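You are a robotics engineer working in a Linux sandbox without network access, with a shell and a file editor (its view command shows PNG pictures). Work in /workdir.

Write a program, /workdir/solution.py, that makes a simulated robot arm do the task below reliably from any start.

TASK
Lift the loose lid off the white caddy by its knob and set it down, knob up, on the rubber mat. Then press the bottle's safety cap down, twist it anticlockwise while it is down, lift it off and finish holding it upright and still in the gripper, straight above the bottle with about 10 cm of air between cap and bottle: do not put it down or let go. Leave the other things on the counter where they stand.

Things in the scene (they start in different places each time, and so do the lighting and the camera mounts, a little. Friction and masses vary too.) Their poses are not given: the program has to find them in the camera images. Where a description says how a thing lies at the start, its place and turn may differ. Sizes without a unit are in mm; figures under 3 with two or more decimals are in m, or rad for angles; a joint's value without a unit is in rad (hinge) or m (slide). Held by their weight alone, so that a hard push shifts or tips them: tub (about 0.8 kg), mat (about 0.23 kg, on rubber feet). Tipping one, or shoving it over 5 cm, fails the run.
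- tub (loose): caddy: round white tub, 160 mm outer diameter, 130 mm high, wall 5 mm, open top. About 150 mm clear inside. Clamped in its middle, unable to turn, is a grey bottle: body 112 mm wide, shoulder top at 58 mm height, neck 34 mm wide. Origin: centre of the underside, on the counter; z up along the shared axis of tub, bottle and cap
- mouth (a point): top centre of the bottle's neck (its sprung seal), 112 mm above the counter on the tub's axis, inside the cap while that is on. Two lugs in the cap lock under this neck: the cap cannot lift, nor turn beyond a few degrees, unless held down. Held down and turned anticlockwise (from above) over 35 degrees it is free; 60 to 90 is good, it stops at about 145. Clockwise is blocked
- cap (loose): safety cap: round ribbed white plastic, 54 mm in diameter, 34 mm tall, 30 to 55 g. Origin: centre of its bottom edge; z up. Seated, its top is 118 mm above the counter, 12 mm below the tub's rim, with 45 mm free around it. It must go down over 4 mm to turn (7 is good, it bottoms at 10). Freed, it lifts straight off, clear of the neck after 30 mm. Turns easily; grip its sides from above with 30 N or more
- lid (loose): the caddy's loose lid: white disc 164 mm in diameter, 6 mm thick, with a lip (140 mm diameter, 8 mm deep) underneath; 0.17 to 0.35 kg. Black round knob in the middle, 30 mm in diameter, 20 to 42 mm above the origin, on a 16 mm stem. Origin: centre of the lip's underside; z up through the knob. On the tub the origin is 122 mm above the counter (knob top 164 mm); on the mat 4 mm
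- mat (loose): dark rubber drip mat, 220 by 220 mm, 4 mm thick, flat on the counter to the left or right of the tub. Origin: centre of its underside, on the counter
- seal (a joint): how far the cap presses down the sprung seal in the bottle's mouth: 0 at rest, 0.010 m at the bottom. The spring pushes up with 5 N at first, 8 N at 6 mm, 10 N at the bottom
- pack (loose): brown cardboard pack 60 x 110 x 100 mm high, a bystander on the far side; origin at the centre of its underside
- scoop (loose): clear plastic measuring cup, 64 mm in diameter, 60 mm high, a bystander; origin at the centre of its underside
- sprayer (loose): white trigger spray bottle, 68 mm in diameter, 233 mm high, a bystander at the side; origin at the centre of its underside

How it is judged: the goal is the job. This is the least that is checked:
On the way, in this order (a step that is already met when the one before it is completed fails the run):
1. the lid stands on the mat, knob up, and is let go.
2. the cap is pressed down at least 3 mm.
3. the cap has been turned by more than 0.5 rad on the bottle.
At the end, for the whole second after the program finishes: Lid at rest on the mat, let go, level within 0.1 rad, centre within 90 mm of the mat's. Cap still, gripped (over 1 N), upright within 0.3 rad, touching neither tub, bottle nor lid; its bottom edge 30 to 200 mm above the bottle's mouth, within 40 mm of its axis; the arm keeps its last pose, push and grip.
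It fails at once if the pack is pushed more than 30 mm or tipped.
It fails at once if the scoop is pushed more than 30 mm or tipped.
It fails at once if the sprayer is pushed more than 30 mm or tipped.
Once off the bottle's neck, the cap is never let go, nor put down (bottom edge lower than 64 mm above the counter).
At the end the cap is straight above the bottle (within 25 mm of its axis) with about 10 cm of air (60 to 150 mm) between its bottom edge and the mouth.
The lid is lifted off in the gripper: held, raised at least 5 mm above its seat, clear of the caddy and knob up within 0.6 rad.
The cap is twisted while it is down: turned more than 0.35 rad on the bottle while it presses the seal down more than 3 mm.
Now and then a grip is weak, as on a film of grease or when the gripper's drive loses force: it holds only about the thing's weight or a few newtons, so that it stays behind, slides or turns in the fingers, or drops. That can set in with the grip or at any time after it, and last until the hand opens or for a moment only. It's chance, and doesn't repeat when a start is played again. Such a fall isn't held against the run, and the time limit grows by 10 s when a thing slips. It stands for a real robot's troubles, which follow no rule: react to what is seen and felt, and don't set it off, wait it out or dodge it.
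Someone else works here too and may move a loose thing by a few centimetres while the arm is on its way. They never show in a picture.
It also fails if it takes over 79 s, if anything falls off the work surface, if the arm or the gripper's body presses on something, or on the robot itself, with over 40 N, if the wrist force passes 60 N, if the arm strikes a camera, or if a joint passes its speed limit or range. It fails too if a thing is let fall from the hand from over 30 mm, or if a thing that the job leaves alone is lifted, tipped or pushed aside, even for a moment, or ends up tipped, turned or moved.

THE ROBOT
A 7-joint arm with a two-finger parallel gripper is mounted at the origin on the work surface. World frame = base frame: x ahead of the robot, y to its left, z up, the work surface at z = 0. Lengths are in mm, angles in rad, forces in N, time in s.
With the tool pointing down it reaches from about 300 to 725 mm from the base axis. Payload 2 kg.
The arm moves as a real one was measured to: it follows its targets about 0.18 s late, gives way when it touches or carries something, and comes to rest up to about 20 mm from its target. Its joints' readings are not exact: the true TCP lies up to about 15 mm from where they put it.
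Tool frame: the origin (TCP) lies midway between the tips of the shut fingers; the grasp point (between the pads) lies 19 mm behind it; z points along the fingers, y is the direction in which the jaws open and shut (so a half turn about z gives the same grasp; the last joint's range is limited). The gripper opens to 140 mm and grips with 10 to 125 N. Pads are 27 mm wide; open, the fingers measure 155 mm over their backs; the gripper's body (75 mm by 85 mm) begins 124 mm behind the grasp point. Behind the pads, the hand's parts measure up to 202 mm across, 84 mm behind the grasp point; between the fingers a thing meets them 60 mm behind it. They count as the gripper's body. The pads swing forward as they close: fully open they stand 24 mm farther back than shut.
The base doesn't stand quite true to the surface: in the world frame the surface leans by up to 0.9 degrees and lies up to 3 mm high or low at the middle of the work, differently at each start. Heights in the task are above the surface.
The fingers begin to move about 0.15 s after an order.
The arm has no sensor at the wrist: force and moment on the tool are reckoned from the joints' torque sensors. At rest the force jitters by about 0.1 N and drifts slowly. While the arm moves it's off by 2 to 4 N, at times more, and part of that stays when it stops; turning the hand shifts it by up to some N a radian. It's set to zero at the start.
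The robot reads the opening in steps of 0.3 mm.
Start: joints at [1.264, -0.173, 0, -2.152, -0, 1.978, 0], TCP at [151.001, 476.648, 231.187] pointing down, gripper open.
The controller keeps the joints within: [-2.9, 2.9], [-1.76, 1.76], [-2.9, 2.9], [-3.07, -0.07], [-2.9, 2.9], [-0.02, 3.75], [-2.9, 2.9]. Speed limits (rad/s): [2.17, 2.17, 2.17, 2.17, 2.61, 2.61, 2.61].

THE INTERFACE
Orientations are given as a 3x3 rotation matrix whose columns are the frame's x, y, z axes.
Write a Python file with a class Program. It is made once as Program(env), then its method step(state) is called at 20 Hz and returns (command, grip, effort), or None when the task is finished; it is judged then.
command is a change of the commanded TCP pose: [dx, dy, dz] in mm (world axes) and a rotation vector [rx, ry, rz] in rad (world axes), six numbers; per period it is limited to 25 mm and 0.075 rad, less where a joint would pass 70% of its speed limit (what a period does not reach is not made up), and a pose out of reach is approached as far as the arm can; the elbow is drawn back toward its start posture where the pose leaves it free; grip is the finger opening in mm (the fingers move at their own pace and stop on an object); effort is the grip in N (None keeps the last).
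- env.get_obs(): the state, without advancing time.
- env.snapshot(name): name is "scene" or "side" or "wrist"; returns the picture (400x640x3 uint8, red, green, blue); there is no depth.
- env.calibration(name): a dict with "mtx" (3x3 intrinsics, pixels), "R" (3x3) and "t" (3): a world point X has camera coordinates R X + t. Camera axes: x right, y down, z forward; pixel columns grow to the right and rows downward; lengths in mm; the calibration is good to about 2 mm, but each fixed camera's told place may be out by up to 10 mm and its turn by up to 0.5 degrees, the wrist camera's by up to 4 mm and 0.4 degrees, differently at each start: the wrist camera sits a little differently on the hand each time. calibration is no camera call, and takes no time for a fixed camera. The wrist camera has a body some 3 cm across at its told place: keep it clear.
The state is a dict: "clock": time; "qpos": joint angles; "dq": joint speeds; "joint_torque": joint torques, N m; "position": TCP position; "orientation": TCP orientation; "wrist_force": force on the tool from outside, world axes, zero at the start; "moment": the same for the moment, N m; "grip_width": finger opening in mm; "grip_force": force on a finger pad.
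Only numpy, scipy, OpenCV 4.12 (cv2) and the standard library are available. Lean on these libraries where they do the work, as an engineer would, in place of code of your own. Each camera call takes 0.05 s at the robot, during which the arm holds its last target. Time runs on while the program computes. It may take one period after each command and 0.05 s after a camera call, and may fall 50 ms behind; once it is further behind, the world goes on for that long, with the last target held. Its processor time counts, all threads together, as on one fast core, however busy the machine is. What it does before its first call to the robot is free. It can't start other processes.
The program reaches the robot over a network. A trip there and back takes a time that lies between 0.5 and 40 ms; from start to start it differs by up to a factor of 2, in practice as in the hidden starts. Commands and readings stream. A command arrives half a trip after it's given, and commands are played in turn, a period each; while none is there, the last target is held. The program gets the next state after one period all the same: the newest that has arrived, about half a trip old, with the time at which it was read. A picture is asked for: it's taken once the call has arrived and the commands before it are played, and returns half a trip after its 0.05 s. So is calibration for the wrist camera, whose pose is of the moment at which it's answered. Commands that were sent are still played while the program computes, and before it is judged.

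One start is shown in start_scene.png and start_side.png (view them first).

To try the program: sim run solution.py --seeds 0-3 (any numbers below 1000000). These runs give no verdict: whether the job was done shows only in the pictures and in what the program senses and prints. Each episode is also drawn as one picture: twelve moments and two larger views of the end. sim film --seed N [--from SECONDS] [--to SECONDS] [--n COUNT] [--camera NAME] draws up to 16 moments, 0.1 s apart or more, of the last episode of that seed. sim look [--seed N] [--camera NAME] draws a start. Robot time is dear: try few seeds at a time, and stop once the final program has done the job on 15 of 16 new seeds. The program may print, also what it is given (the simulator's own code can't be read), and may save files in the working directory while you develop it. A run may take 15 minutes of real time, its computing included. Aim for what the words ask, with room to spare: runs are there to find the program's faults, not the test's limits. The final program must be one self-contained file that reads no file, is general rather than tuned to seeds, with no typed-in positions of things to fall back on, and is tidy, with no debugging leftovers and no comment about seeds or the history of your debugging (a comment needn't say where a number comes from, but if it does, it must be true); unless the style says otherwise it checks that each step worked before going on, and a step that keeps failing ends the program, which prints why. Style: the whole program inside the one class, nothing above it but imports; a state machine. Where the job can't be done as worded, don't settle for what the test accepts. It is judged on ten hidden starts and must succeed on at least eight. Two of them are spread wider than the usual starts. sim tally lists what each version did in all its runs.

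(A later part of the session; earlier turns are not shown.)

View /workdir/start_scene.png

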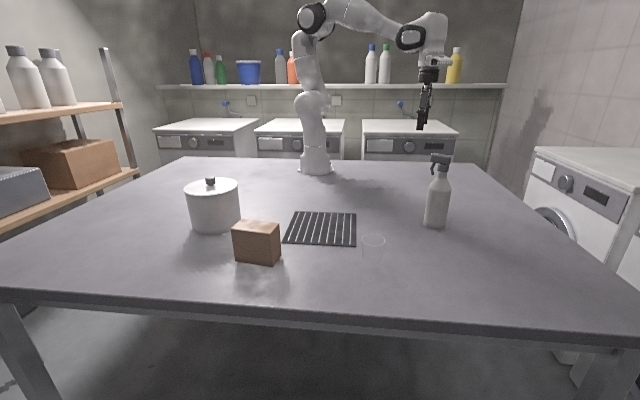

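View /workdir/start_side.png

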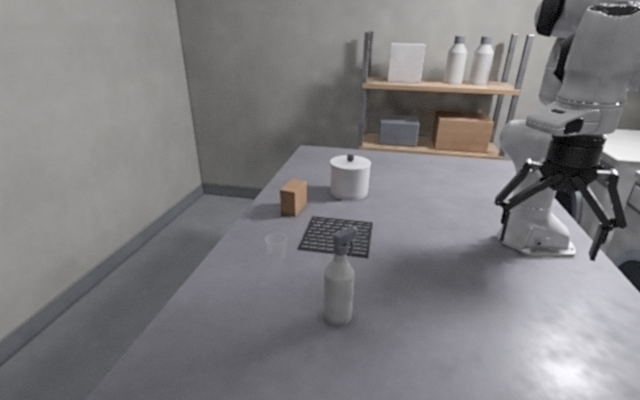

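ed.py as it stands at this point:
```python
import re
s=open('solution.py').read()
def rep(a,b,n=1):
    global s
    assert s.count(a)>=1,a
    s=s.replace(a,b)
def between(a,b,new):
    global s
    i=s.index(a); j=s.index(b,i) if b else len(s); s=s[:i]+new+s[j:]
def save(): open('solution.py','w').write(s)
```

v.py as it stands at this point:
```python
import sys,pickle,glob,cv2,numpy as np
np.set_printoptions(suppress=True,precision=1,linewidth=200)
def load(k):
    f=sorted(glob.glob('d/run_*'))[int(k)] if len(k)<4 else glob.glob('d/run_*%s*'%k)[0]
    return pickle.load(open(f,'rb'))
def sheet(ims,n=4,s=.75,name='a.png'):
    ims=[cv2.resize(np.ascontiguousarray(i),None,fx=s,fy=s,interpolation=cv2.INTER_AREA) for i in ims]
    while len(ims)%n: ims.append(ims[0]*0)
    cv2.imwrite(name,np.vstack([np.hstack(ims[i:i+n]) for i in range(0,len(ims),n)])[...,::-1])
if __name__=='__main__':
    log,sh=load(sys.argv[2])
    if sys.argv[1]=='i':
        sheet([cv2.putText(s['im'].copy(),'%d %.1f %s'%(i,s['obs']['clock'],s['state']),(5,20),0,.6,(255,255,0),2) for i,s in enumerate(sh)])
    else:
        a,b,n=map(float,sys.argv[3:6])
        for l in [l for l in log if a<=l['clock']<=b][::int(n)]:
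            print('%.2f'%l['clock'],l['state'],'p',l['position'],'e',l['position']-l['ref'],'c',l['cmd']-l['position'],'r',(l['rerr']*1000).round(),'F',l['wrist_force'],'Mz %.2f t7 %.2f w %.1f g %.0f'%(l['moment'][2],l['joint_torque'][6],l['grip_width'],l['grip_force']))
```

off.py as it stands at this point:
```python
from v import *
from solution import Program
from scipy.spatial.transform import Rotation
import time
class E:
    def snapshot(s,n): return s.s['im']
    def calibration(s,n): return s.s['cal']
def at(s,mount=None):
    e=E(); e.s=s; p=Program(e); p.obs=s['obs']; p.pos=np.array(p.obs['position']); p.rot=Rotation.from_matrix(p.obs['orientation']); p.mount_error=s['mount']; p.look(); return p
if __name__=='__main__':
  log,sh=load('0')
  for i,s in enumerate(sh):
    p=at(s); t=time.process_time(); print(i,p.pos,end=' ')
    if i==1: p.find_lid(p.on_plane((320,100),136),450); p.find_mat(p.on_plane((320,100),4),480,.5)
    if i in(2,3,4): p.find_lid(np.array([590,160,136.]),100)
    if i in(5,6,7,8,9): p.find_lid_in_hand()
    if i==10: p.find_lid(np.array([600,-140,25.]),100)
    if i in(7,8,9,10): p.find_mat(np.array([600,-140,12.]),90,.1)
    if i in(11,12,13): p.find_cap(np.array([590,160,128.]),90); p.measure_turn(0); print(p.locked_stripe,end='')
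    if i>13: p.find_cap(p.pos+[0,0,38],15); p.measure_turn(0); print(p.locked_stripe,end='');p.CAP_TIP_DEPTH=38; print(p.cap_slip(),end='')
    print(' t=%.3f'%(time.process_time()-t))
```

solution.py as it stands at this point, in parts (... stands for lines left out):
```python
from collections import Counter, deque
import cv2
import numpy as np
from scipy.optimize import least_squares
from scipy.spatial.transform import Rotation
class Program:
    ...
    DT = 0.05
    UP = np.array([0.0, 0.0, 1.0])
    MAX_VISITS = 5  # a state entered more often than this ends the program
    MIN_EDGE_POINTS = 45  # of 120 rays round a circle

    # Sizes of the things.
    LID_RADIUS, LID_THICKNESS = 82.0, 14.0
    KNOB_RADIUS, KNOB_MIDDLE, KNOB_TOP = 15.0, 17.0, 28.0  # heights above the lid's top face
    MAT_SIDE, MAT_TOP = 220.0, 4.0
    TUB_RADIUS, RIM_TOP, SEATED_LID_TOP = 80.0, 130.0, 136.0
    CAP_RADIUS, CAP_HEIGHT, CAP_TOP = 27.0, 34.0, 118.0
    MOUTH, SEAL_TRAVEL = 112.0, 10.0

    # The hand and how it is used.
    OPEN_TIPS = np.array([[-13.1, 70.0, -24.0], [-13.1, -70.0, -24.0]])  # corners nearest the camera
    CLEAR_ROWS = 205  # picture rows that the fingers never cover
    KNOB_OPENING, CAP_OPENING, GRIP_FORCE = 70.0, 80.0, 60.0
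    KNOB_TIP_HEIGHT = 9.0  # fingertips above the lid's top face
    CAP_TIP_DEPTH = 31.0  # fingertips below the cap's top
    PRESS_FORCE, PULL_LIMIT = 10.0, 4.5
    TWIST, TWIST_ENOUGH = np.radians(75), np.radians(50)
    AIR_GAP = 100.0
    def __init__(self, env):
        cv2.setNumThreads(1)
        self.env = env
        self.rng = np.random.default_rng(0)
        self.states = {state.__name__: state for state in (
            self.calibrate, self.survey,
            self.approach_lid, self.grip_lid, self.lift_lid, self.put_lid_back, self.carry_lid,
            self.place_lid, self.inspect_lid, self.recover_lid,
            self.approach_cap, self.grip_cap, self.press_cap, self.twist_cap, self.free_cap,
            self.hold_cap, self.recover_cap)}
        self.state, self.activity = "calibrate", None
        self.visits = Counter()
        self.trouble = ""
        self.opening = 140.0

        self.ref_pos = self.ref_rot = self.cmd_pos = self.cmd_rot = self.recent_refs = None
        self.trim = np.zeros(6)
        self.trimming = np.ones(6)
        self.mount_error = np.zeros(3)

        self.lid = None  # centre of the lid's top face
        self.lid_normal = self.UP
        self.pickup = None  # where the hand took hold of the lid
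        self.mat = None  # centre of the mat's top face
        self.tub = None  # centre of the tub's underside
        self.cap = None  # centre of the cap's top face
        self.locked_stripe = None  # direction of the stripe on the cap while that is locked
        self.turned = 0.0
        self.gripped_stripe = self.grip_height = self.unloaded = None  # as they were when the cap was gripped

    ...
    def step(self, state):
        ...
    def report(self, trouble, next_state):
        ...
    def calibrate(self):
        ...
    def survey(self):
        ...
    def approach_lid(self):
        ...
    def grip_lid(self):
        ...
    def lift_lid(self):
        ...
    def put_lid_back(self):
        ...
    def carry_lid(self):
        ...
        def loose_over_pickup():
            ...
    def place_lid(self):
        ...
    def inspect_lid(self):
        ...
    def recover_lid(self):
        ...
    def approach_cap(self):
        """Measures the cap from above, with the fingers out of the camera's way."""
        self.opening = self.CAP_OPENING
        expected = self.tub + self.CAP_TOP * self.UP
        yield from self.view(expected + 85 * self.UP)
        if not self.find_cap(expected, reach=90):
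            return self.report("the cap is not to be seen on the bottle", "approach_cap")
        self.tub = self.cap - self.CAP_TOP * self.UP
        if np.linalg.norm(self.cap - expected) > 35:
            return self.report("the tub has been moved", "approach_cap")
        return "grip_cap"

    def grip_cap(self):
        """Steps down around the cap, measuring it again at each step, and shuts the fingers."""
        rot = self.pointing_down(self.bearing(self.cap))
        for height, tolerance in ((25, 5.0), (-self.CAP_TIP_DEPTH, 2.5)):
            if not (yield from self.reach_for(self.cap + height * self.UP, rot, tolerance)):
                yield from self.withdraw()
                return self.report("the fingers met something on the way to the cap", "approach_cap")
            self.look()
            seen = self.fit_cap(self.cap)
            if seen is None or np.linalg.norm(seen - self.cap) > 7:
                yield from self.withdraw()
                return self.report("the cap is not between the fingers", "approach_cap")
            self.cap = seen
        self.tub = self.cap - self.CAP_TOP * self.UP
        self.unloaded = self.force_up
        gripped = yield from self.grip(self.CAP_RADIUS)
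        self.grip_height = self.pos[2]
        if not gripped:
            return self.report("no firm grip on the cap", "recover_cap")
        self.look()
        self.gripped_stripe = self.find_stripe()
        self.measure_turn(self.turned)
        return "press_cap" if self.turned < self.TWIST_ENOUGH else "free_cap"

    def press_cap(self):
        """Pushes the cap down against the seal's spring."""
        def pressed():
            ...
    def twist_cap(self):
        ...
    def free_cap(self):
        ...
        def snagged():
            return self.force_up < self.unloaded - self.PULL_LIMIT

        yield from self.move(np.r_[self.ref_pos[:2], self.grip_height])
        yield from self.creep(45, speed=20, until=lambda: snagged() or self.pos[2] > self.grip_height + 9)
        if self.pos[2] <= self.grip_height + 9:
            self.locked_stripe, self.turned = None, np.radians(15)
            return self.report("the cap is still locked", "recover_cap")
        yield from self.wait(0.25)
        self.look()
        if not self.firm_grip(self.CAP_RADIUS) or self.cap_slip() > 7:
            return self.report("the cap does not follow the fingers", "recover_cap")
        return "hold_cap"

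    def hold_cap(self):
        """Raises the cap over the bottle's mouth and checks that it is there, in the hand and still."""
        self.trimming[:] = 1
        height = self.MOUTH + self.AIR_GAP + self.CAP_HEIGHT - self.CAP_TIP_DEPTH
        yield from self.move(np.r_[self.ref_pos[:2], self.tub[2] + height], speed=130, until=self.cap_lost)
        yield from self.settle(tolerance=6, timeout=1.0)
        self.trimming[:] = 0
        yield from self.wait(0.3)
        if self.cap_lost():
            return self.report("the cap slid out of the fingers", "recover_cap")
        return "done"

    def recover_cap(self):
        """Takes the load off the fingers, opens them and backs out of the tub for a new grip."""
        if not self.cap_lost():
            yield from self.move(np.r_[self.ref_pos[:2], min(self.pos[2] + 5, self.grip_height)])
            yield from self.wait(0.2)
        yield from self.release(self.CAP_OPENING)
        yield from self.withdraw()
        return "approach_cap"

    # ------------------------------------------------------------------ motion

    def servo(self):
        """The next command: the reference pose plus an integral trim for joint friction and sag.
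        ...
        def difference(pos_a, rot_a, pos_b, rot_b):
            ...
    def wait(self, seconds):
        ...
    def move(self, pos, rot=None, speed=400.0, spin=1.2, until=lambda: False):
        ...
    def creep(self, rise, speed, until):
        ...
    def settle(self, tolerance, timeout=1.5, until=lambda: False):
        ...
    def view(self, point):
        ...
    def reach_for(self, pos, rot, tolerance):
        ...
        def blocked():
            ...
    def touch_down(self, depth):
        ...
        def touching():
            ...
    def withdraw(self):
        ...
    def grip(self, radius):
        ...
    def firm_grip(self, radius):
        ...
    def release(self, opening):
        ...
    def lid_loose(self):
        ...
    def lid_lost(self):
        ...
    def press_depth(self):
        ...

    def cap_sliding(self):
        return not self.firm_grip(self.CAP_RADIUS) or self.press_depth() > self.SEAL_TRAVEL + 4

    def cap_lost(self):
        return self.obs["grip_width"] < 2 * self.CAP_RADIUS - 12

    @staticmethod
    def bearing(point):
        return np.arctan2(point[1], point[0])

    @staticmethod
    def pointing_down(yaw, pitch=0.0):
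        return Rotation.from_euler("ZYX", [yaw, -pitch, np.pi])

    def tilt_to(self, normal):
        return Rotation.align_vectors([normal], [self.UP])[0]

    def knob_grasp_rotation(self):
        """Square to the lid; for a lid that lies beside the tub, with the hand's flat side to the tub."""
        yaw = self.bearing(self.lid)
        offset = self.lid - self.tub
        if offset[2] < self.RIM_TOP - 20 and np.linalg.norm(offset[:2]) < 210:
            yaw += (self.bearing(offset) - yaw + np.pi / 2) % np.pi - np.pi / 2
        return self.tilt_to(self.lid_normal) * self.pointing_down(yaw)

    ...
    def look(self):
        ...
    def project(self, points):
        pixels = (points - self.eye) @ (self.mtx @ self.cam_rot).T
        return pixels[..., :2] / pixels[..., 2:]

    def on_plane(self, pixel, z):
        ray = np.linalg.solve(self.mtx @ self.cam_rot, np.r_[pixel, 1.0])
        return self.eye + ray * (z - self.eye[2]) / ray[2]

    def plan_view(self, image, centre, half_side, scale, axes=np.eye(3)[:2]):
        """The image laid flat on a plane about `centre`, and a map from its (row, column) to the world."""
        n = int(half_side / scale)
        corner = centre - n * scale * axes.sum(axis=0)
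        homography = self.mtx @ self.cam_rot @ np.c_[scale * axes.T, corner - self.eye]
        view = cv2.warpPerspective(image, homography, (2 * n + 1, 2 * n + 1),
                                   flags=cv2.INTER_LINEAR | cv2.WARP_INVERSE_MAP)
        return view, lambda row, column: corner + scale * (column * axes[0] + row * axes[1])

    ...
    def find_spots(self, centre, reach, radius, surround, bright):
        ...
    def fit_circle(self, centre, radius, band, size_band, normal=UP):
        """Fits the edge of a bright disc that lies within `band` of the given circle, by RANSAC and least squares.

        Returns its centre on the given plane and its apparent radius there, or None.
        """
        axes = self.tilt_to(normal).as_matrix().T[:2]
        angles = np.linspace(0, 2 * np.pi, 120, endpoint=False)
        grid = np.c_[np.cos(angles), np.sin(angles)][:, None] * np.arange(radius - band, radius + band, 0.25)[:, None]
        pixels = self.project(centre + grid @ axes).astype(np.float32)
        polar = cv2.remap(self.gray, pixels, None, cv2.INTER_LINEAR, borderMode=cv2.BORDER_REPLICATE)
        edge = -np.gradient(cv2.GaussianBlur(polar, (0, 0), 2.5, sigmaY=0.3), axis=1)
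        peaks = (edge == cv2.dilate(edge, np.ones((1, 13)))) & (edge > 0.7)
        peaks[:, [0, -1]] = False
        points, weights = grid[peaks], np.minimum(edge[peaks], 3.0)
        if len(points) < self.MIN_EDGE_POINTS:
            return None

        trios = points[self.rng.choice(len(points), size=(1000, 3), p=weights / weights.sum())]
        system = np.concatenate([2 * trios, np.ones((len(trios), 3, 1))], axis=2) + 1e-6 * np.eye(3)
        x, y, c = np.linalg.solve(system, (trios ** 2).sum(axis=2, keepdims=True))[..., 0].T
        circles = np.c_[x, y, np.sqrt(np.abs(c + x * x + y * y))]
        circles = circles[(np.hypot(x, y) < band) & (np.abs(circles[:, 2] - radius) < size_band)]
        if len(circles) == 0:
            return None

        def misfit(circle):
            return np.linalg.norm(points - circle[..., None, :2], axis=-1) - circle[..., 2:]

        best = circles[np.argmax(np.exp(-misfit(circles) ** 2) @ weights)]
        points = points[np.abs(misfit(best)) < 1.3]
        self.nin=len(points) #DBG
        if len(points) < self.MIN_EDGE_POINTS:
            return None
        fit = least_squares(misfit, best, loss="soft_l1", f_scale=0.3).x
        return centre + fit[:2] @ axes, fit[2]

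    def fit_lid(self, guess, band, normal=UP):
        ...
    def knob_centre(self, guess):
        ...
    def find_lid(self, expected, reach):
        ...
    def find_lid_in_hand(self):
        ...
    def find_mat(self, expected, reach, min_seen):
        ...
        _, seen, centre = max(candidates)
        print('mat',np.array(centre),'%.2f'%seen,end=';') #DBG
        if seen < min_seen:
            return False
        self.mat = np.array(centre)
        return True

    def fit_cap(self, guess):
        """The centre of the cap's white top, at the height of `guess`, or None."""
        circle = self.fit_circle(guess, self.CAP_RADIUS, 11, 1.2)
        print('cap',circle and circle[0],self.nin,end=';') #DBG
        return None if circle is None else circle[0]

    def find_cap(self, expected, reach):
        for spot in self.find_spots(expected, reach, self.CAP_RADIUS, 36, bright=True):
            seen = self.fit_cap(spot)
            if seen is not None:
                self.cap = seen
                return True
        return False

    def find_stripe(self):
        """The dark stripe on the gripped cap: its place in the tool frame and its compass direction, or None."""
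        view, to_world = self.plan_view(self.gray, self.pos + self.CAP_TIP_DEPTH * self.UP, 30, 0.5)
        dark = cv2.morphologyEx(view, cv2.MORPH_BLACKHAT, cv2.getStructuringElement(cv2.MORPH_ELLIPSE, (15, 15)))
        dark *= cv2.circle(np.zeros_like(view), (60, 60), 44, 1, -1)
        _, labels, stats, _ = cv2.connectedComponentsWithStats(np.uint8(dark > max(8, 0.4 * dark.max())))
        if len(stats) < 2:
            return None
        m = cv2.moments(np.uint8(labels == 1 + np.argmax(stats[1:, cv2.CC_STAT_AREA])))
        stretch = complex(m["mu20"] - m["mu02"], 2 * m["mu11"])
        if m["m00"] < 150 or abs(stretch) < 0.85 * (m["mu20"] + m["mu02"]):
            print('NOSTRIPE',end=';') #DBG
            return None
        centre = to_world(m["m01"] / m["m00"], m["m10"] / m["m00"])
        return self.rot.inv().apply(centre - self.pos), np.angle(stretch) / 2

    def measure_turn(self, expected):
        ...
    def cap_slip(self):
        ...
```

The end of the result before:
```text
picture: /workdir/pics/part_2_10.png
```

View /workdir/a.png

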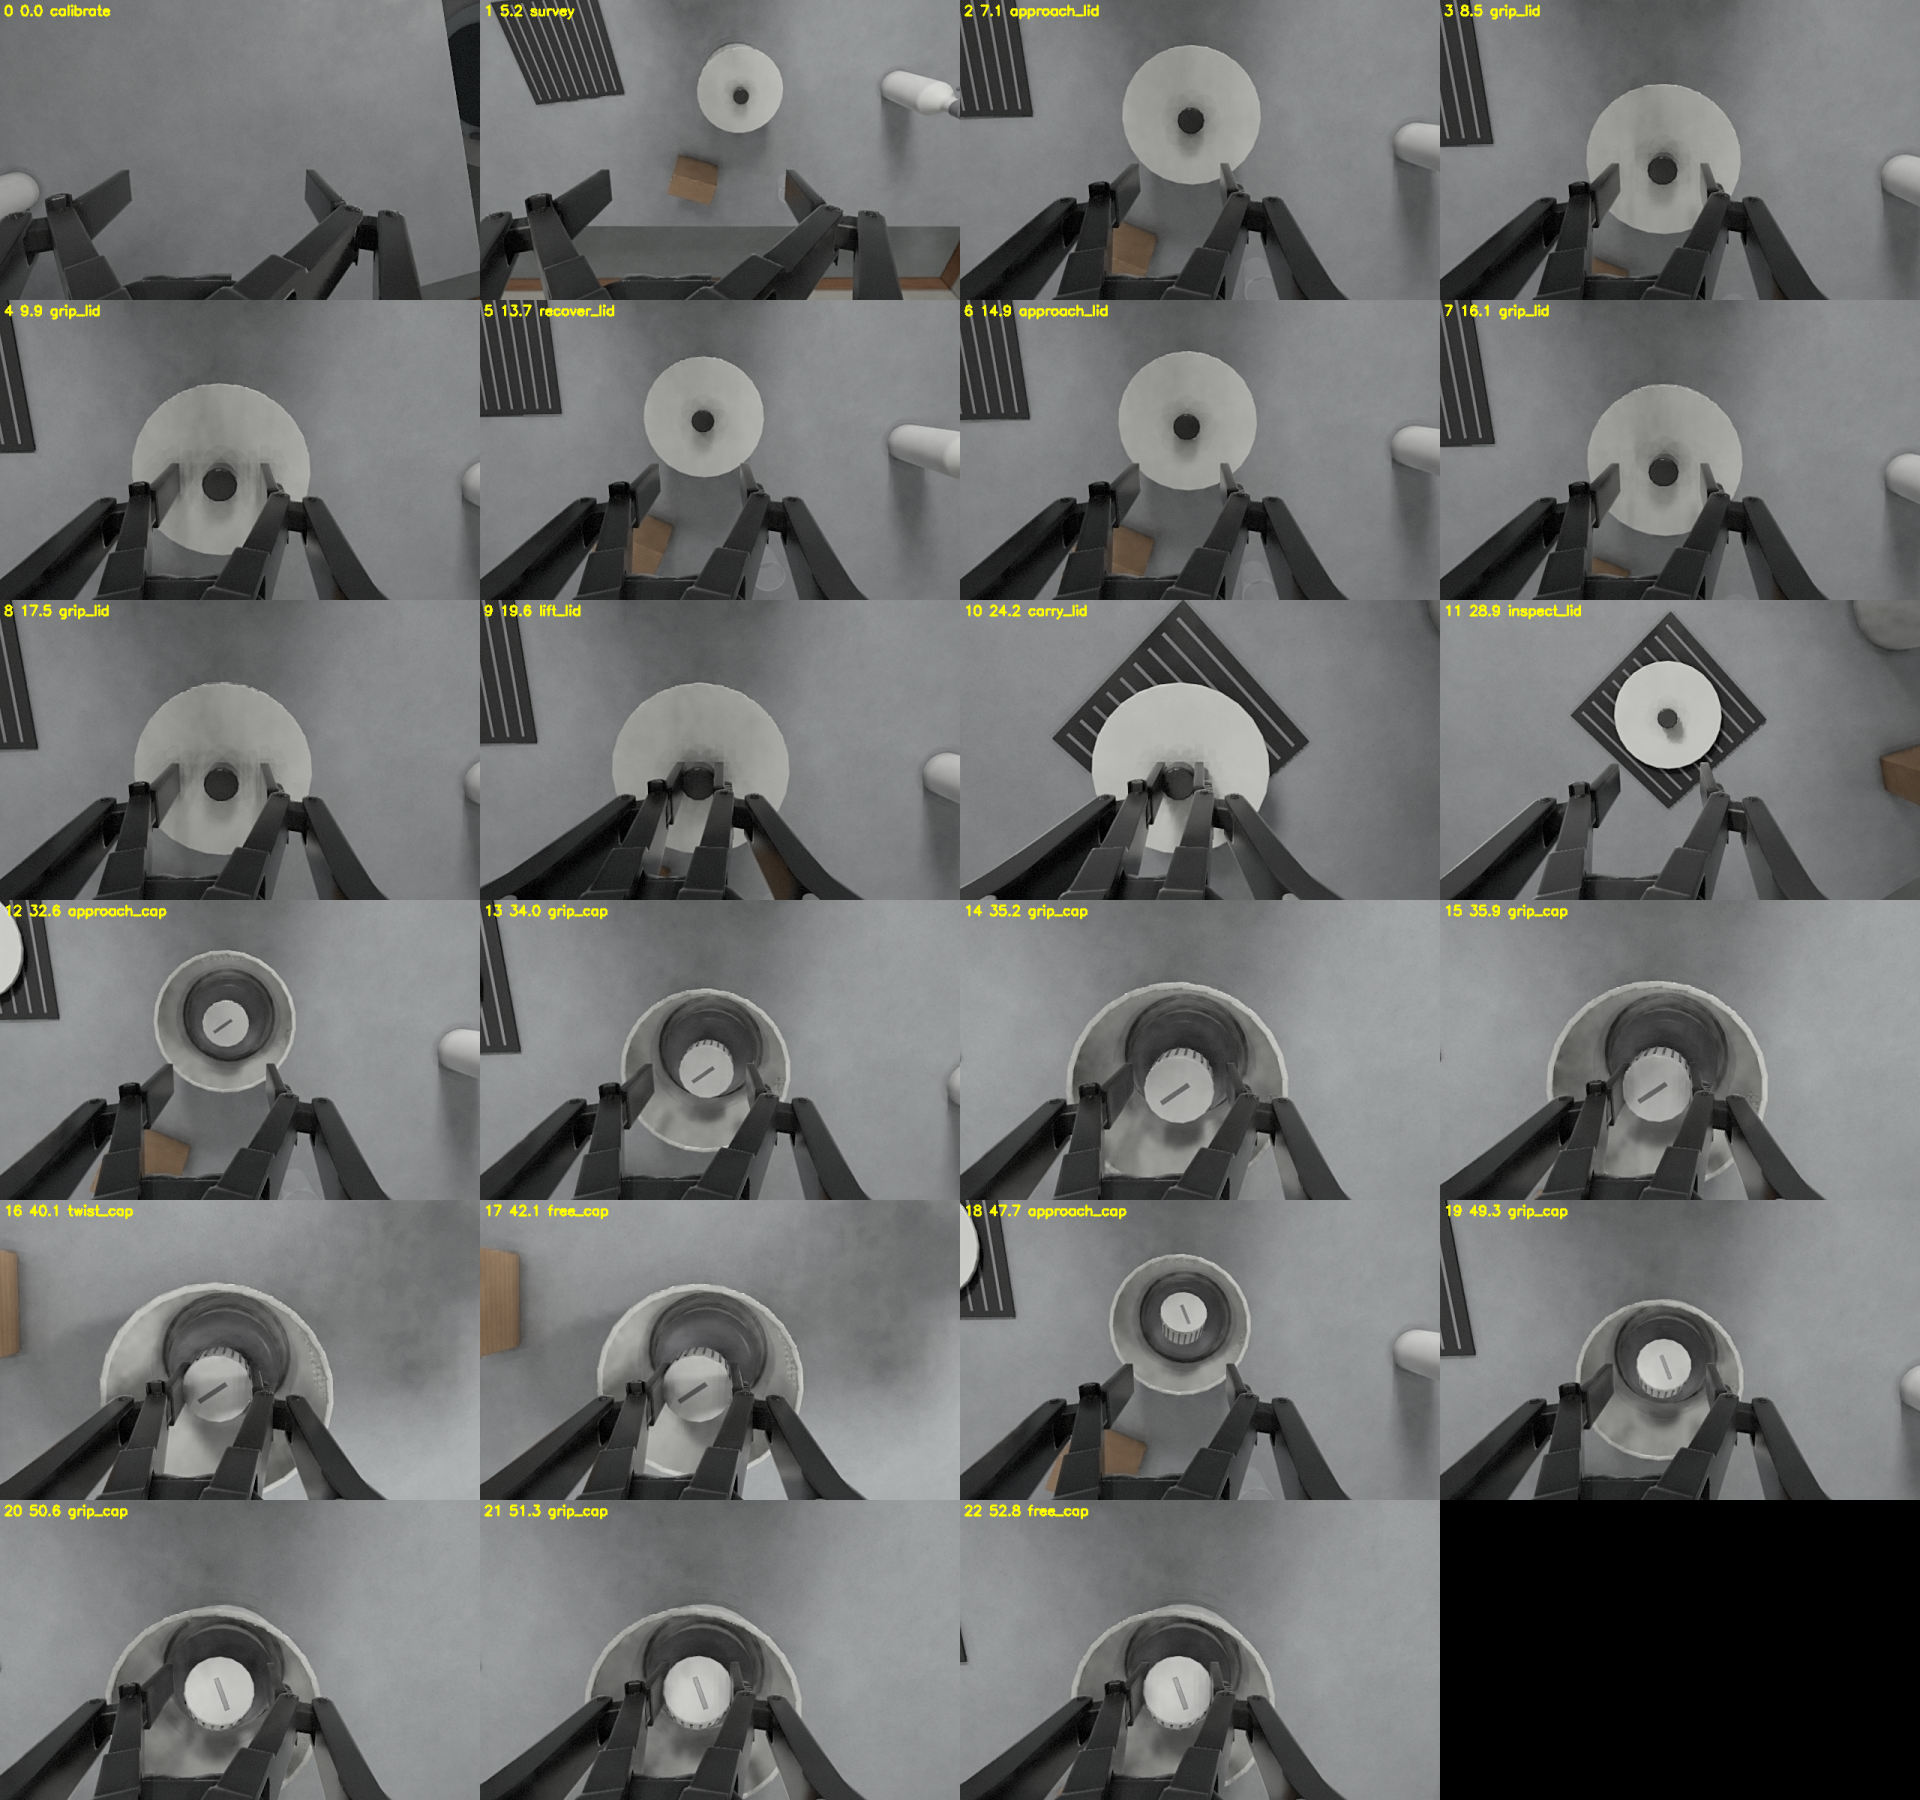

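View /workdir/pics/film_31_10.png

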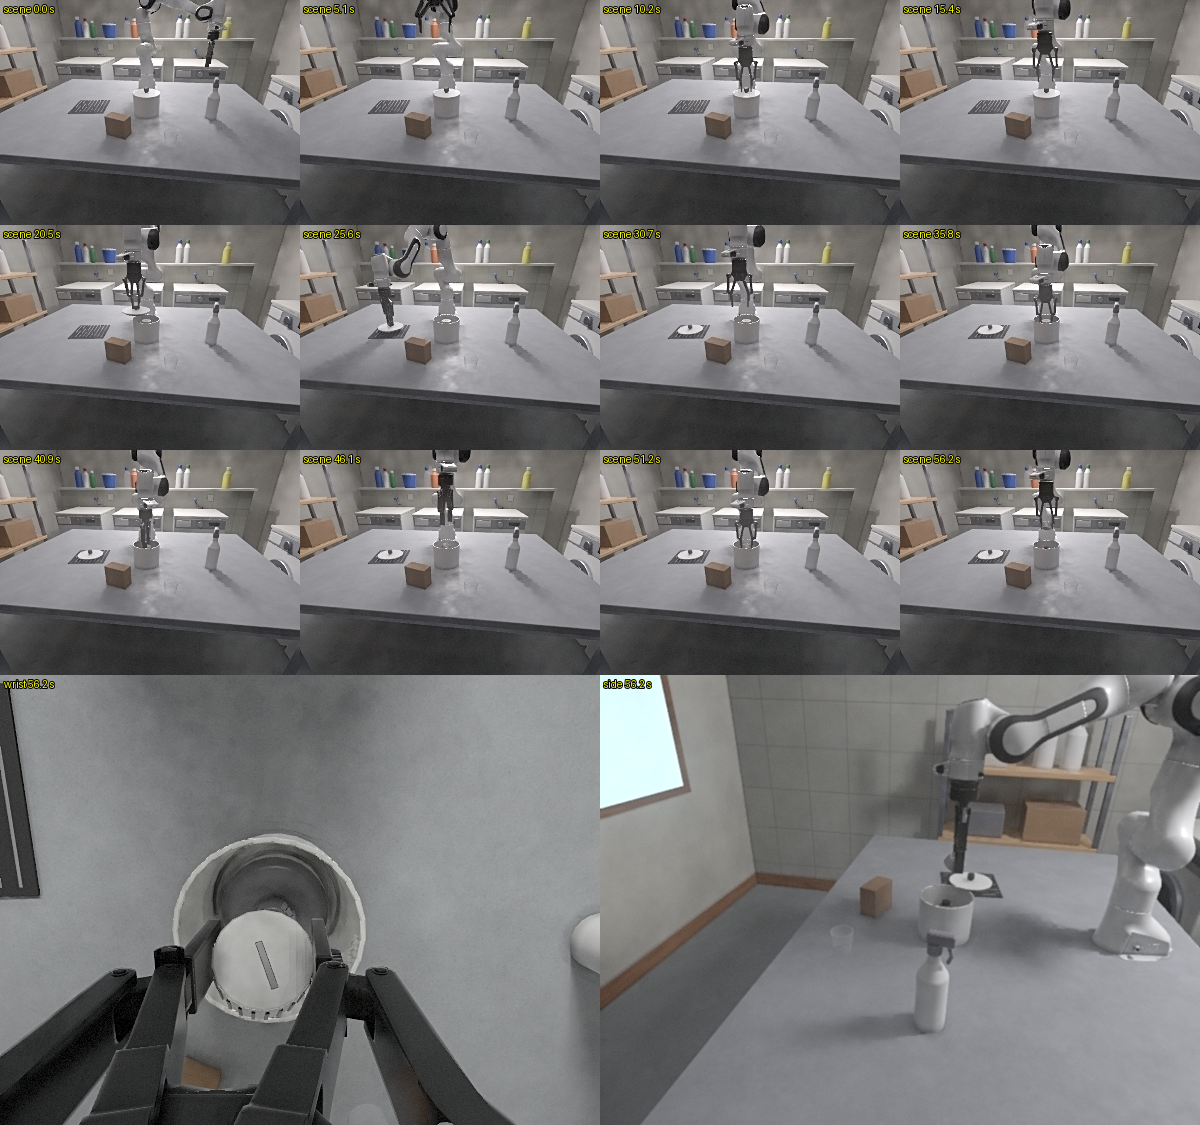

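```bash
cd /workdir; python3 - <<'E'
from ed import *
rep("""            return self.report("the tub has been moved", "approach_cap")
""","""            return self.report("the tub has been moved", "approach_cap")
        self.find_rim()
""")
between("    def grip_cap(self","        self.unloaded = self.force_up",'''    def grip_cap(self):
        """Steps down around the cap, measuring it again at each step, and shuts the fingers.

        A cap that has fallen askew on the neck is gripped along its lean, so that the pads square it up.
        """
        yaw, lean = self.bearing(self.cap), (self.cap - self.tub) * [1, 1, 0]
        if np.linalg.norm(lean) > 4:
            yaw = self.nearest_yaw(self.bearing(lean) + np.pi / 2, yaw)
        else:
            lean = 0
        for height, tolerance in ((25, 5.0), (-self.CAP_TIP_DEPTH, 2.5)):
            goal = self.cap - lean + height * self.UP
            if not (yield from self.reach_for(goal, self.pointing_down(yaw), tolerance)):
                yield from self.withdraw()
                return self.report("the fingers met something on the way to the cap", "approach_cap")
            self.look()
            seen = self.fit_cap(self.cap)
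            if seen is None or np.linalg.norm(seen - self.cap) > 8:
                yield from self.withdraw()
                return self.report("the cap is not between the fingers", "approach_cap")
            self.cap = seen
''')
between("    def hold_cap(self","    def recover_cap",'''    def hold_cap(self):
        """Raises the cap over the bottle's mouth and checks by the tub's rim that it is there."""
        self.trimming[:] = 1
        height = self.MOUTH + self.AIR_GAP + self.CAP_HEIGHT - self.CAP_TIP_DEPTH
        goal = np.r_[self.ref_pos[:2], self.tub[2] + height]
        for _ in range(3):
            if (yield from self.move(goal, speed=140, until=self.cap_lost)):
                yield from self.settle(tolerance=5, timeout=1.0, until=self.cap_lost)
            self.look()
            if self.cap_lost():
                self.locked_stripe, self.turned = None, self.TWIST
                return self.report("the cap slid out of the fingers", "recover_cap")
            self.find_rim()
            goal = self.tub + (height + np.clip(self.cap_slip(), 0, 30)) * self.UP
            print('final',goal-self.pos,end=';') #DBG
            if np.linalg.norm(goal - self.pos) < 10:
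                return "done"
        return self.report("the cap cannot be brought over the mouth", "failed")

''')
rep("""            yaw += (self.bearing(offset) - yaw + np.pi / 2) % np.pi - np.pi / 2
""","""            yaw = self.nearest_yaw(self.bearing(offset), yaw)
""")
rep("""    @staticmethod
    def pointing_down""",'''    @staticmethod
    def nearest_yaw(yaw, preferred):
        """Of the two yaws that give the same grasp, the one nearer to `preferred`."""
        return preferred + (yaw - preferred + np.pi / 2) % np.pi - np.pi / 2

    @staticmethod
    def pointing_down''')
rep("    def fit_cap(self",'''    def find_rim(self):
        """Updates the tub's axis from the outer edge of its rim, if that can be made out."""
        circle = self.fit_circle(self.tub + self.RIM_TOP * self.UP, self.TUB_RADIUS, 16, 2.5)
        print('rim',circle and (circle[0]-self.tub,round(float(circle[1]),1)),self.nin,end=';') #DBG
        if circle is not None:
            self.tub = circle[0] - self.RIM_TOP * self.UP

    def fit_cap(self''')
save()
E
sed -i "s/(_tm.time()\*1000)/(_tm.time()*1e6)/" wrap.txt; mkdir -p old; mv d/run_* old/
. ./inj.sh
(inj 10 hold_cap "s.pos[2]>s.grip_height+110" 0.3 60 > o2 &
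inj 11 hold_cap "s.pos[2]>s.grip_height+80" 0.3 60 > o3 &
inj 3 hold_cap "s.pos[2]>s.grip_height+118" 0.3 60 > o4; wait); cat o2 o3 o4 | sed 's/.*inspect_lid//'
```

```text
seed 10: ran (37.52 s, 0.06 s of it while the program computed)
  peaks (forces smoothed over 0.04 s; joint_speed as a share of its limit): {'wrist_N': 13.2, 'joint_speed': 0.37}
  printed:
    /workdir/d/run_1799216763419037.pkl
 | lid [ 451.9 -339.3   23. ] [ 1.5 -0.1 17. ] 120;mat [ 454.6 -337.5    9.5] 0.31;21.2 approach_cap | cap [519.2  58.7 123.5] 120;rim (array([  0.1,  -0.2, 130. ]), 79.9) 116;24.9 grip_cap | cap [519.7  60.4 123.5] 114;cap [518.7  62.  123.5] 113;turned 0 exp 0 [  3.7   3.8 -31. ];28.2 press_cap | 29.7 twist_cap | turned 75 exp 74 [  3.8   3.6 -31. ];32.5 free_cap | slip 0.1;34.5 hold_cap | INJECT 35.75
    rim (array([  5.,   1., 130.]), 80.0) 104;NOSTRIPE;final [ 4.8  0.2 -3. ];Job done.
    36.1 done | 
seed 10 drawn, picture: /workdir/pics/film_35_10.png
1 run
seed 11: ran (69.87 s, 0.05 s of it while the program computed)
  peaks (forces smoothed over 0.04 s; joint_speed as a share of its limit): {'wrist_N': 16.61, 'joint_speed': 0.45}
  printed:
    /workdir/d/run_1799216763464202.pkl
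    0.0 calibrate | 1.3 survey | lid [453.3  99.2 133.1] [ 0.9  1.7 17. ] 120;mat [ 458.4 -222.7    4. ] 0.95;5.2 approach_lid | lid [450.3 102.9 134.3] [ 1.4  0.1 17. ] 116;6.9 grip_lid | trk [450.  103.3 136.7] 105;trk [449.4 103.8 136.6] 97;10.2 lift_lid | 10.3 s: the lid is slipping in the fingers
 | lid [ 442.9 -225.9   18.9] [-0.3  0.3 17. ] 120;mat [ 430.  -223.1    2.3] 0.28;28.3 approach_cap | cap [451.  102.2 116.3] 120;rim (array([  0.3,  -0.1, 130. ]), 80.1) 115;31.8 grip_cap | cap [451.2 103.8 116.3] 115;cap [450.6 105.1 116.3] 116;turned 0 exp 0 [  1.3   4.4 -31. ];35.3 press_cap | 36.8 twist_cap | turned 74 exp 74 [  1.4   4.  -31. ];39.5 free_cap | slip -0.1;41.5 hold_cap | INJECT 42.6
    43.2 s: the cap slid out of the fingers
    43.2 recover_cap | 44.4 approach_cap | cap [446.9 114.1 116.3] 90;rim (array([ 10.8, -10.2, 130. ]), 80.2) 112;46.9 grip_cap | cap [445.8 112.  116.3] 63;cap [446.6 121.8 116.3] 76;51.4 s: the cap is not between the fingers
    51.4 approach_cap | cap [463.3 112.6 116.3] 91;rim (array([ -1.3, -11.3, 130. ]), 80.1) 113;53.0 grip_cap | cap [462.7 112.2 116.3] 86;56.2 s: the fingers met something on the way to the cap
    56.2 approach_cap | cap [462.6 113.3 116.3] 74;rim (array([ -0.7, -12.5, 130. ]), 80.0) 115;57.5 grip_cap | cap [459.4 113.3 116.3] 66;61.1 s: the fingers met something on the way to the cap
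    61.1 approach_cap | cap [462.8 112.7 116.3] 70;rim (array([ -0.6, -12.2, 130. ]), 80.1) 115;62.4 grip_cap | cap [464.  118.5 116.3] 63;cap [458.  114.2 116.3] 71;turned 75 exp 75 [  1.9 -11.4 -31. ];66.0 free_cap | 66.9 s: the cap is still locked
    66.9 recover_cap | 68.6 s: approach_cap keeps failing: the cap is still locked
    Gave up: approach_cap keeps failing: the cap is still locked.
    68.6 failed | 
seed 11 drawn, picture: /workdir/pics/film_37_11.png
1 run
seed 3: ran (48.51 s, 0.05 s of it while the program computed)
  peaks (forces smoothed over 0.04 s; joint_speed as a share of its limit): {'wrist_N': 12.96, 'joint_speed': 0.45}; upsets: ['mat was moved 25 mm at 14.0 s']
  printed:
    /workdir/d/run_1799216763452980.pkl
 | lid [513. 222.  18.] [-0.   0.2 17. ] 120;mat [512.1 225.1   1.3] 0.32;21.6 approach_cap | cap [ 516.5 -155.8  115.3] 120;rim (array([  0.2,  -0.1, 130. ]), 80.0) 114;25.2 grip_cap | cap [ 517.5 -154.9  115.3] 114;cap [ 517.3 -152.7  115.3] 114;turned 0 exp 0 [  4.7  -1.7 -31. ];28.5 press_cap | 30.0 twist_cap | turned 74 exp 73 [  4.7  -1.6 -31. ];32.7 free_cap | slip -0.8;34.8 hold_cap | INJECT 36.125
    rim (array([  4.6,  -2. , 130. ]), 80.2) 108;slip 50.3;final [ 4.8 -0.9 27.2];36.7 s: the cap slid out of the fingers
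    36.7 recover_cap | 37.9 approach_cap | cap [ 522.5 -158.6  115.3] 120;rim (array([ -1.7,  -0.1, 130. ]), 80.1) 115;40.4 grip_cap | cap [ 522.8 -157.3  115.3] 114;cap [ 523.3 -155.6  115.3] 111;turned 75 exp 75 [ -0.1  -3.7 -31. ];44.0 free_cap | slip -1.4;45.5 hold_cap | rim (array([  6. ,  -1.9, 130. ]), 80.3) 96;slip 0.6;final [ 3.5 -4.2 -2. ];Job done.
    47.1 done | 
seed 3 drawn, picture: /workdir/pics/film_36_3.png
1 run
```

```bash
cd /workdir; python3 -c "
from v import *
log,sh=load('4202')
S=[s for s in sh if s['obs']['clock']>44]
sheet([s['im'][40:340,150:470] for s in S],5,1.2)"
```

View /workdir/a.png

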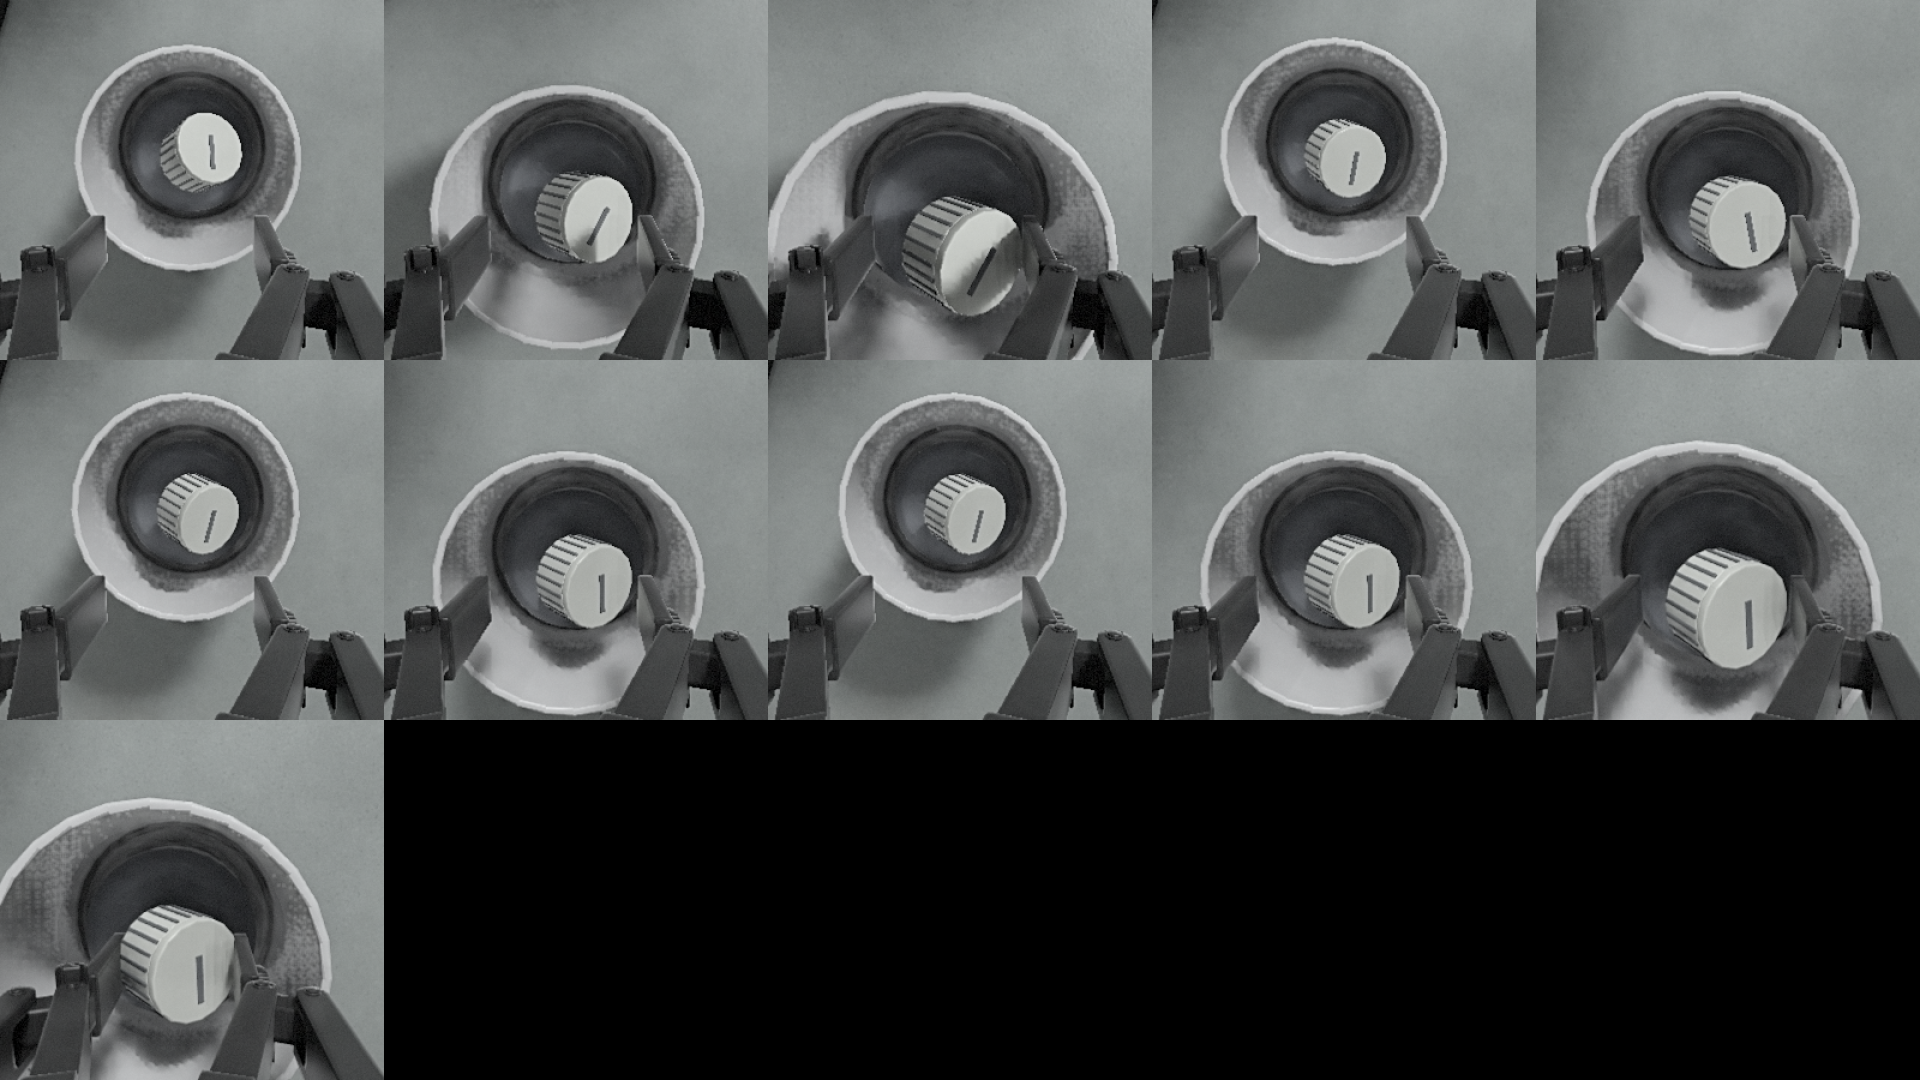

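```bash
cd /workdir; cat > off4.py <<'E'
from off import *
np.set_printoptions(precision=2)
def go(s,cap):
    p=at(s); p.find_cap(cap,60); p.tub=p.cap-[0,0,118]; p.find_rim(); res=[]
    for d in np.arange(0,6.28,.15):
      for t in np.arange(.2,.9,.07):
        n=np.array([np.sin(t)*np.cos(d),np.sin(t)*np.sin(d),np.cos(t)])
        if n[:2]@(p.cap-p.tub)[:2]<0: continue
        c=p.fit_circle(p.cap,27,11,2,n)
        if c: res.append((p.nin,d,t,*(c[0]-p.tub),c[1]))
    res=np.array(res); b=res[res[:,0]>=res[:,0].max()-3].mean(0); print('\n  best',b,'lean',np.hypot(*b[3:5]),np.arctan2(b[4],b[3])%6.283)
for f in ('d/run_1799216763464202.pkl','old/run_1799216648002.pkl'):
    log,sh=pickle.load(open(f,'rb'))
    for s in sh:
        if s['state']=='approach_cap' and s['obs']['clock']>44: go(s,s['cap'])
E
python3 off4.py
```

```text
cap [447.19 114.17 116.25] 89;rim (array([ 10.52, -10.26, 130.  ]), 80.2) 112;
  best [118.     2.45   0.67 -13.78  13.76 114.26  27.12] lean 19.47189761659245 2.3571283398656337
cap [463.26 112.63 116.25] 92;rim (array([ -1.29, -11.29, 130.  ]), 80.1) 113;
  best [110.67   1.6    0.53   2.19  15.38 115.63  27.34] lean 15.532048350414202 1.4295158726599826
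cap [463.44 112.41 116.25] 75;rim (array([ -1.54, -11.67, 130.  ]), 80.0) 114;
  best [113.     1.5    0.69   3.18  19.18 111.72  27.11] lean 19.4428381174758 1.4066172405640152
cap [463.89 110.76 116.25] 67;rim (array([ -1.64, -10.27, 130.  ]), 80.1) 115;
  best [ 96.75   1.46   0.6    2.92  17.72 112.74  27.21] lean 17.95773459940827 1.407367502864886
cap [512.52  60.37 123.51] 85;rim (array([ 12.88,  -1.56, 130.  ]), 80.0) 115;
  best [116.5    3.02   0.63 -18.2    1.6  114.12  27.11] lean 18.26747161706154 3.0539252234065613
```

```bash
cd /workdir; python3 - <<'E'
from ed import *
rep("""        self.find_rim()
        return "grip_cap\"""","""        self.find_rim()
        self.measure_lean()
        return "grip_cap\"""")
between("    def grip_cap(self","            if seen is None or np.linalg.norm(seen - self.cap)",'''    def grip_cap(self):
        """Steps down around the cap, measuring it again at each step, and shuts the fingers.

        A cap that has fallen askew is gripped across its lean, with the hand tilted half as far.
        """
        yaw, normal = self.bearing(self.cap), self.cap_normal
        if normal[2] < 1:
            yaw = self.nearest_yaw(self.bearing(normal), yaw)
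        tilt = self.tilt_to(normal) ** 0.5
        for height, tolerance in ((25, 5.0), (-self.CAP_TIP_DEPTH, 2.5)):
            middle = self.cap - self.CAP_HEIGHT / 2 * normal
            goal = middle + (self.CAP_HEIGHT / 2 + height) * tilt.apply(self.UP)
            if not (yield from self.reach_for(goal, tilt * self.pointing_down(yaw), tolerance)):
                yield from self.withdraw()
                return self.report("the fingers met something on the way to the cap", "approach_cap")
            self.look()
            seen = self.fit_cap(self.cap, normal)
''')
rep('''"press_cap" if self.turned < self.TWIST_ENOUGH else "free_cap"''','''"free_cap" if self.visits["hold_cap"] or self.turned >= self.TWIST_ENOUGH else "press_cap"''')
rep('"the cap is still locked"','"the cap is caught on the neck"')
between("        goal = np.r_[self.ref_pos[:2], self.tub[2] + height]","    def recover_cap",'''        goal = np.r_[self.ref_pos[:2], self.tub[2] + height]
        upright = self.tilt_to(self.cap_normal).inv() * self.ref_rot
        for _ in range(3):
            if (yield from self.move(goal, upright, speed=140, until=self.cap_lost)):
                yield from self.settle(tolerance=5, timeout=1.0, until=self.cap_lost)
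            self.look()
            yield from self.wait(0.3)
            if self.cap_lost():
                return self.report("the cap slid out of the fingers", "recover_cap")
            self.find_rim()
            goal = self.tub + (height + np.clip(self.cap_slip(), 0, 30)) * self.UP
            print('final',goal-self.pos,end=';') #DBG
            if np.linalg.norm(goal - self.pos) < 10:
                return "done"
        return self.report("the cap cannot be brought over the mouth", "failed")

''')
rep("""        return self.obs["grip_width"] < 2 * self.CAP_RADIUS - 12""","""        return self.obs["grip_width"] < 2 * self.CAP_RADIUS - 12""")
rep("""            if self.cap_lost():
                return self.report("the cap slid out of the fingers", "recover_cap")
            self.find_rim()""","""            if self.cap_lost():
                return self.report("the cap slid out of the fingers", "recover_cap")
            self.find_rim()""")
rep("""            if np.linalg.norm(goal - self.pos) < 10:
                return "done"
        return self.report("the cap cannot be brought over the mouth", "failed")""","""            if np.linalg.norm(goal - self.pos) < 10 and self.obs["grip_force"] > 1:
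                return "done"
        return self.report("the cap cannot be held over the mouth", "failed")""")
rep("def fit_cap(self, guess):","def fit_cap(self, guess, normal=UP):")
rep("self.fit_circle(guess, self.CAP_RADIUS, 11, 1.2)","self.fit_circle(guess, self.CAP_RADIUS, 11, 1.2, normal)")
rep("The centre of the cap's white top, at the height of `guess`, or None.","The centre of the cap's white top, in the given plane through `guess`, or None.")
rep("    def find_stripe(self",'''    def measure_lean(self):
        """Gets the cap's tilt from how far its top lies off the tub's axis."""
        self.cap_normal = self.UP
        for _ in range(3):
            axis = np.r_[(self.cap - self.tub)[:2], self.LEAN_ARM]
            if np.linalg.norm(axis[:2]) < 5:
                return
            self.cap_normal = axis / np.linalg.norm(axis)
            seen = self.fit_cap(self.cap, self.cap_normal)
            self.cap = self.cap if seen is None else seen
        print('normal %s'%(self.cap_normal*100),end=';') #DBG

    def find_stripe(self''')
rep("""        view, to_world = self.plan_view(self.gray, self.pos + self.CAP_TIP_DEPTH * self.UP, 30, 0.5)
""","""        up = self.rot.apply(-self.UP)
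        view, to_world = self.plan_view(self.gray, self.pos + self.CAP_TIP_DEPTH * up, 30, 0.5, self.plane_axes(up))
""")
rep("axes = self.tilt_to(normal).as_matrix().T[:2]","axes = self.plane_axes(normal)")
rep("    def plan_view(self","""    def plane_axes(self, normal):
        return self.tilt_to(normal).as_matrix().T[:2]

    def plan_view(self""")
rep("    MOUTH, SEAL_TRAVEL = 112.0, 10.0\n","    MOUTH, SEAL_TRAVEL = 112.0, 10.0\n    LEAN_ARM = 25.0  # a cap that hangs askew on the neck pivots about this far below its top\n")
rep("        self.locked_stripe = None  #","        self.cap_normal = self.UP\n        self.locked_stripe = None  #")
save()
E
. ./inj.sh
(inj 10 hold_cap "s.pos[2]>s.grip_height+100" 0.25 60 > o2 &
inj 11 hold_cap "s.pos[2]>s.grip_height+80" 0.3 60 > o3 &
inj 4 hold_cap "s.pos[2]>s.grip_height+90" 0.3 60 > o4; wait); cat o2 o3 o4 | sed 's/.*inspect_lid//'
```

```text
seed 10: ran (50.71 s, 0.06 s of it while the program computed)
  peaks (forces smoothed over 0.04 s; joint_speed as a share of its limit): {'wrist_N': 13.22, 'joint_speed': 0.6}
  printed:
    /workdir/d/run_1799216928280760.pkl
 | lid [ 452.7 -340.    23. ] [ 1.5 -0.1 17. ] 120;mat [ 454.6 -337.5    9.5] 0.32;21.3 approach_cap | cap [519.2  58.7 123.5] 120;rim (array([  0.1,  -0.2, 130. ]), 79.9) 116;25.1 grip_cap | cap [519.7  60.4 123.5] 113;cap [518.6  62.  123.5] 113;turned 0 exp 0 [  3.5   3.6 -31. ];28.3 press_cap | 29.8 twist_cap | turned 74 exp 74 [  3.7   3.6 -31. ];32.6 free_cap | slip -0.5;34.6 hold_cap | INJECT 35.75
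    36.6 s: the cap slid out of the fingers
    36.6 recover_cap | 37.7 approach_cap | cap [510.3  64.  123.5] 72;rim (array([ 13.6,  -5. , 130. ]), 79.9) 114;cap [505.7  65.3 120.7] 89;cap [504.3  65.5 119.7] 103;cap [504.3  65.6 119.7] 107;normal [-60.4  19.9  77.2];40.2 grip_cap | cap [506.1  70.1 119.9] 115;cap [504.7  71.  118.5] 118;turned 86 exp 74 [ -5.7  -2.7 -31. ];45.0 free_cap | slip 0.3;46.5 hold_cap | rim (array([ -0.1,  -1.8, 130. ]), 79.4) 99;slip -11.5;final [ 1.  -9.5 -0.5];Job done.
    49.4 done | 
seed 10 drawn, picture: /workdir/pics/film_39_10.png
1 run
seed 11: ran (50.83 s, 0.06 s of it while the program computed)
  peaks (forces smoothed over 0.04 s; joint_speed as a share of its limit): {'wrist_N': 15.65, 'joint_speed': 0.64}
  printed:
    /workdir/d/run_1799216928280761.pkl
 | lid [ 443.  -225.9   18.9] [-0.3  0.3 17. ] 120;mat [ 430.  -223.1    2.3] 0.28;20.6 approach_cap | cap [450.6 102.2 116.3] 120;rim (array([  0.3,  -0.1, 130. ]), 80.0) 115;24.1 grip_cap | cap [450.9 103.7 116.3] 115;cap [450.2 105.1 116.3] 114;turned 0 exp 0 [  1.3   4.5 -31. ];27.6 press_cap | 29.0 twist_cap | turned 74 exp 74 [  1.3   4.1 -31. ];31.7 free_cap | slip -0.2;33.7 hold_cap | INJECT 34.7417
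    35.7 s: the cap slid out of the fingers
    35.7 recover_cap | 36.8 approach_cap | cap [444.6 110.5 116.3] 85;rim (array([ 12.4,  -6.7, 130. ]), 80.2) 113;cap [440.4 113.1 113.5] 95;cap [438.7 114.6 111.8] 119;cap [438.6 114.6 111.7] 119;normal [-55.9  32.8  76.1];39.4 grip_cap | cap [441.1 117.3 112.4] 120;cap [439.1 117.2 111. ] 120;turned 72 exp 74 [ -4.4  -1.4 -31. ];44.4 free_cap | slip 0.1;46.0 hold_cap | rim (array([ -2.2,  -3.6, 130. ]), 79.2) 96;slip -1.6;final [ -3.9 -10.    1.3];rim (array([ -0.3,   0.6, 130. ]), 79.2) 94;slip -6.6;final [ 2.4 -2.1 -1.7];Job done.
    49.5 done | 
seed 11 drawn, picture: /workdir/pics/film_38_11.png
1 run
seed 4: ran (59.5 s, 0.06 s of it while the program computed)
  peaks (forces smoothed over 0.04 s; joint_speed as a share of its limit): {'wrist_N': 16.14, 'joint_speed': 0.45}
  printed:
    /workdir/d/run_1799216928416049.pkl
 | lid [ 539.6 -277.9   26.7] [ 1.8  0.5 17. ] 120;mat [ 541.3 -277.     9.7] 0.28;22.1 approach_cap | cap [594.8 131.8 123.7] 120;rim (array([  0.1,  -0.1, 130. ]), 80.1) 116;25.8 grip_cap | cap [595.  133.3 123.7] 112;cap [593.3 134.4 123.7] 112;30.4 s: no firm grip on the cap
    30.4 recover_cap | 31.8 approach_cap | cap [595.  130.6 123.7] 120;rim (array([ -0.2,   0.8, 130. ]), 80.0) 114;33.0 grip_cap | cap [595.2 132.3 123.7] 113;cap [594.2 133.7 123.7] 114;turned 0 exp 0 [  2.6   4.1 -31. ];36.2 press_cap | 37.9 twist_cap | turned 75 exp 74 [  2.8   4.  -31. ];40.6 free_cap | slip -1.9;42.7 hold_cap | INJECT 43.8333
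    44.8 s: the cap slid out of the fingers
    44.8 recover_cap | 45.9 approach_cap | cap [596.3 143.1 123.7] 86;rim (array([  2.1, -12.4, 130. ]), 80.2) 114;cap [596.2 146.8 121.9] 101;cap [596.1 148.3 120.9] 113;cap [596.  148.4 120.8] 110;normal [-7.5 57.4 81.6];48.4 grip_cap | cap [596.3 151.7 118.5] 94;cap [595.5 155.2 116. ] 80;turned 53 exp 75 [  7.4   4.1 -31. ];53.9 free_cap | slip -0.2;55.4 hold_cap | rim (array([  3. ,  -1.2, 130. ]), 79.6) 92;slip 2.7;final [ 5.3 -7.5  2.5];Job done.
    58.2 done | 
seed 4 drawn, picture: /workdir/pics/film_40_4.png
1 run
```

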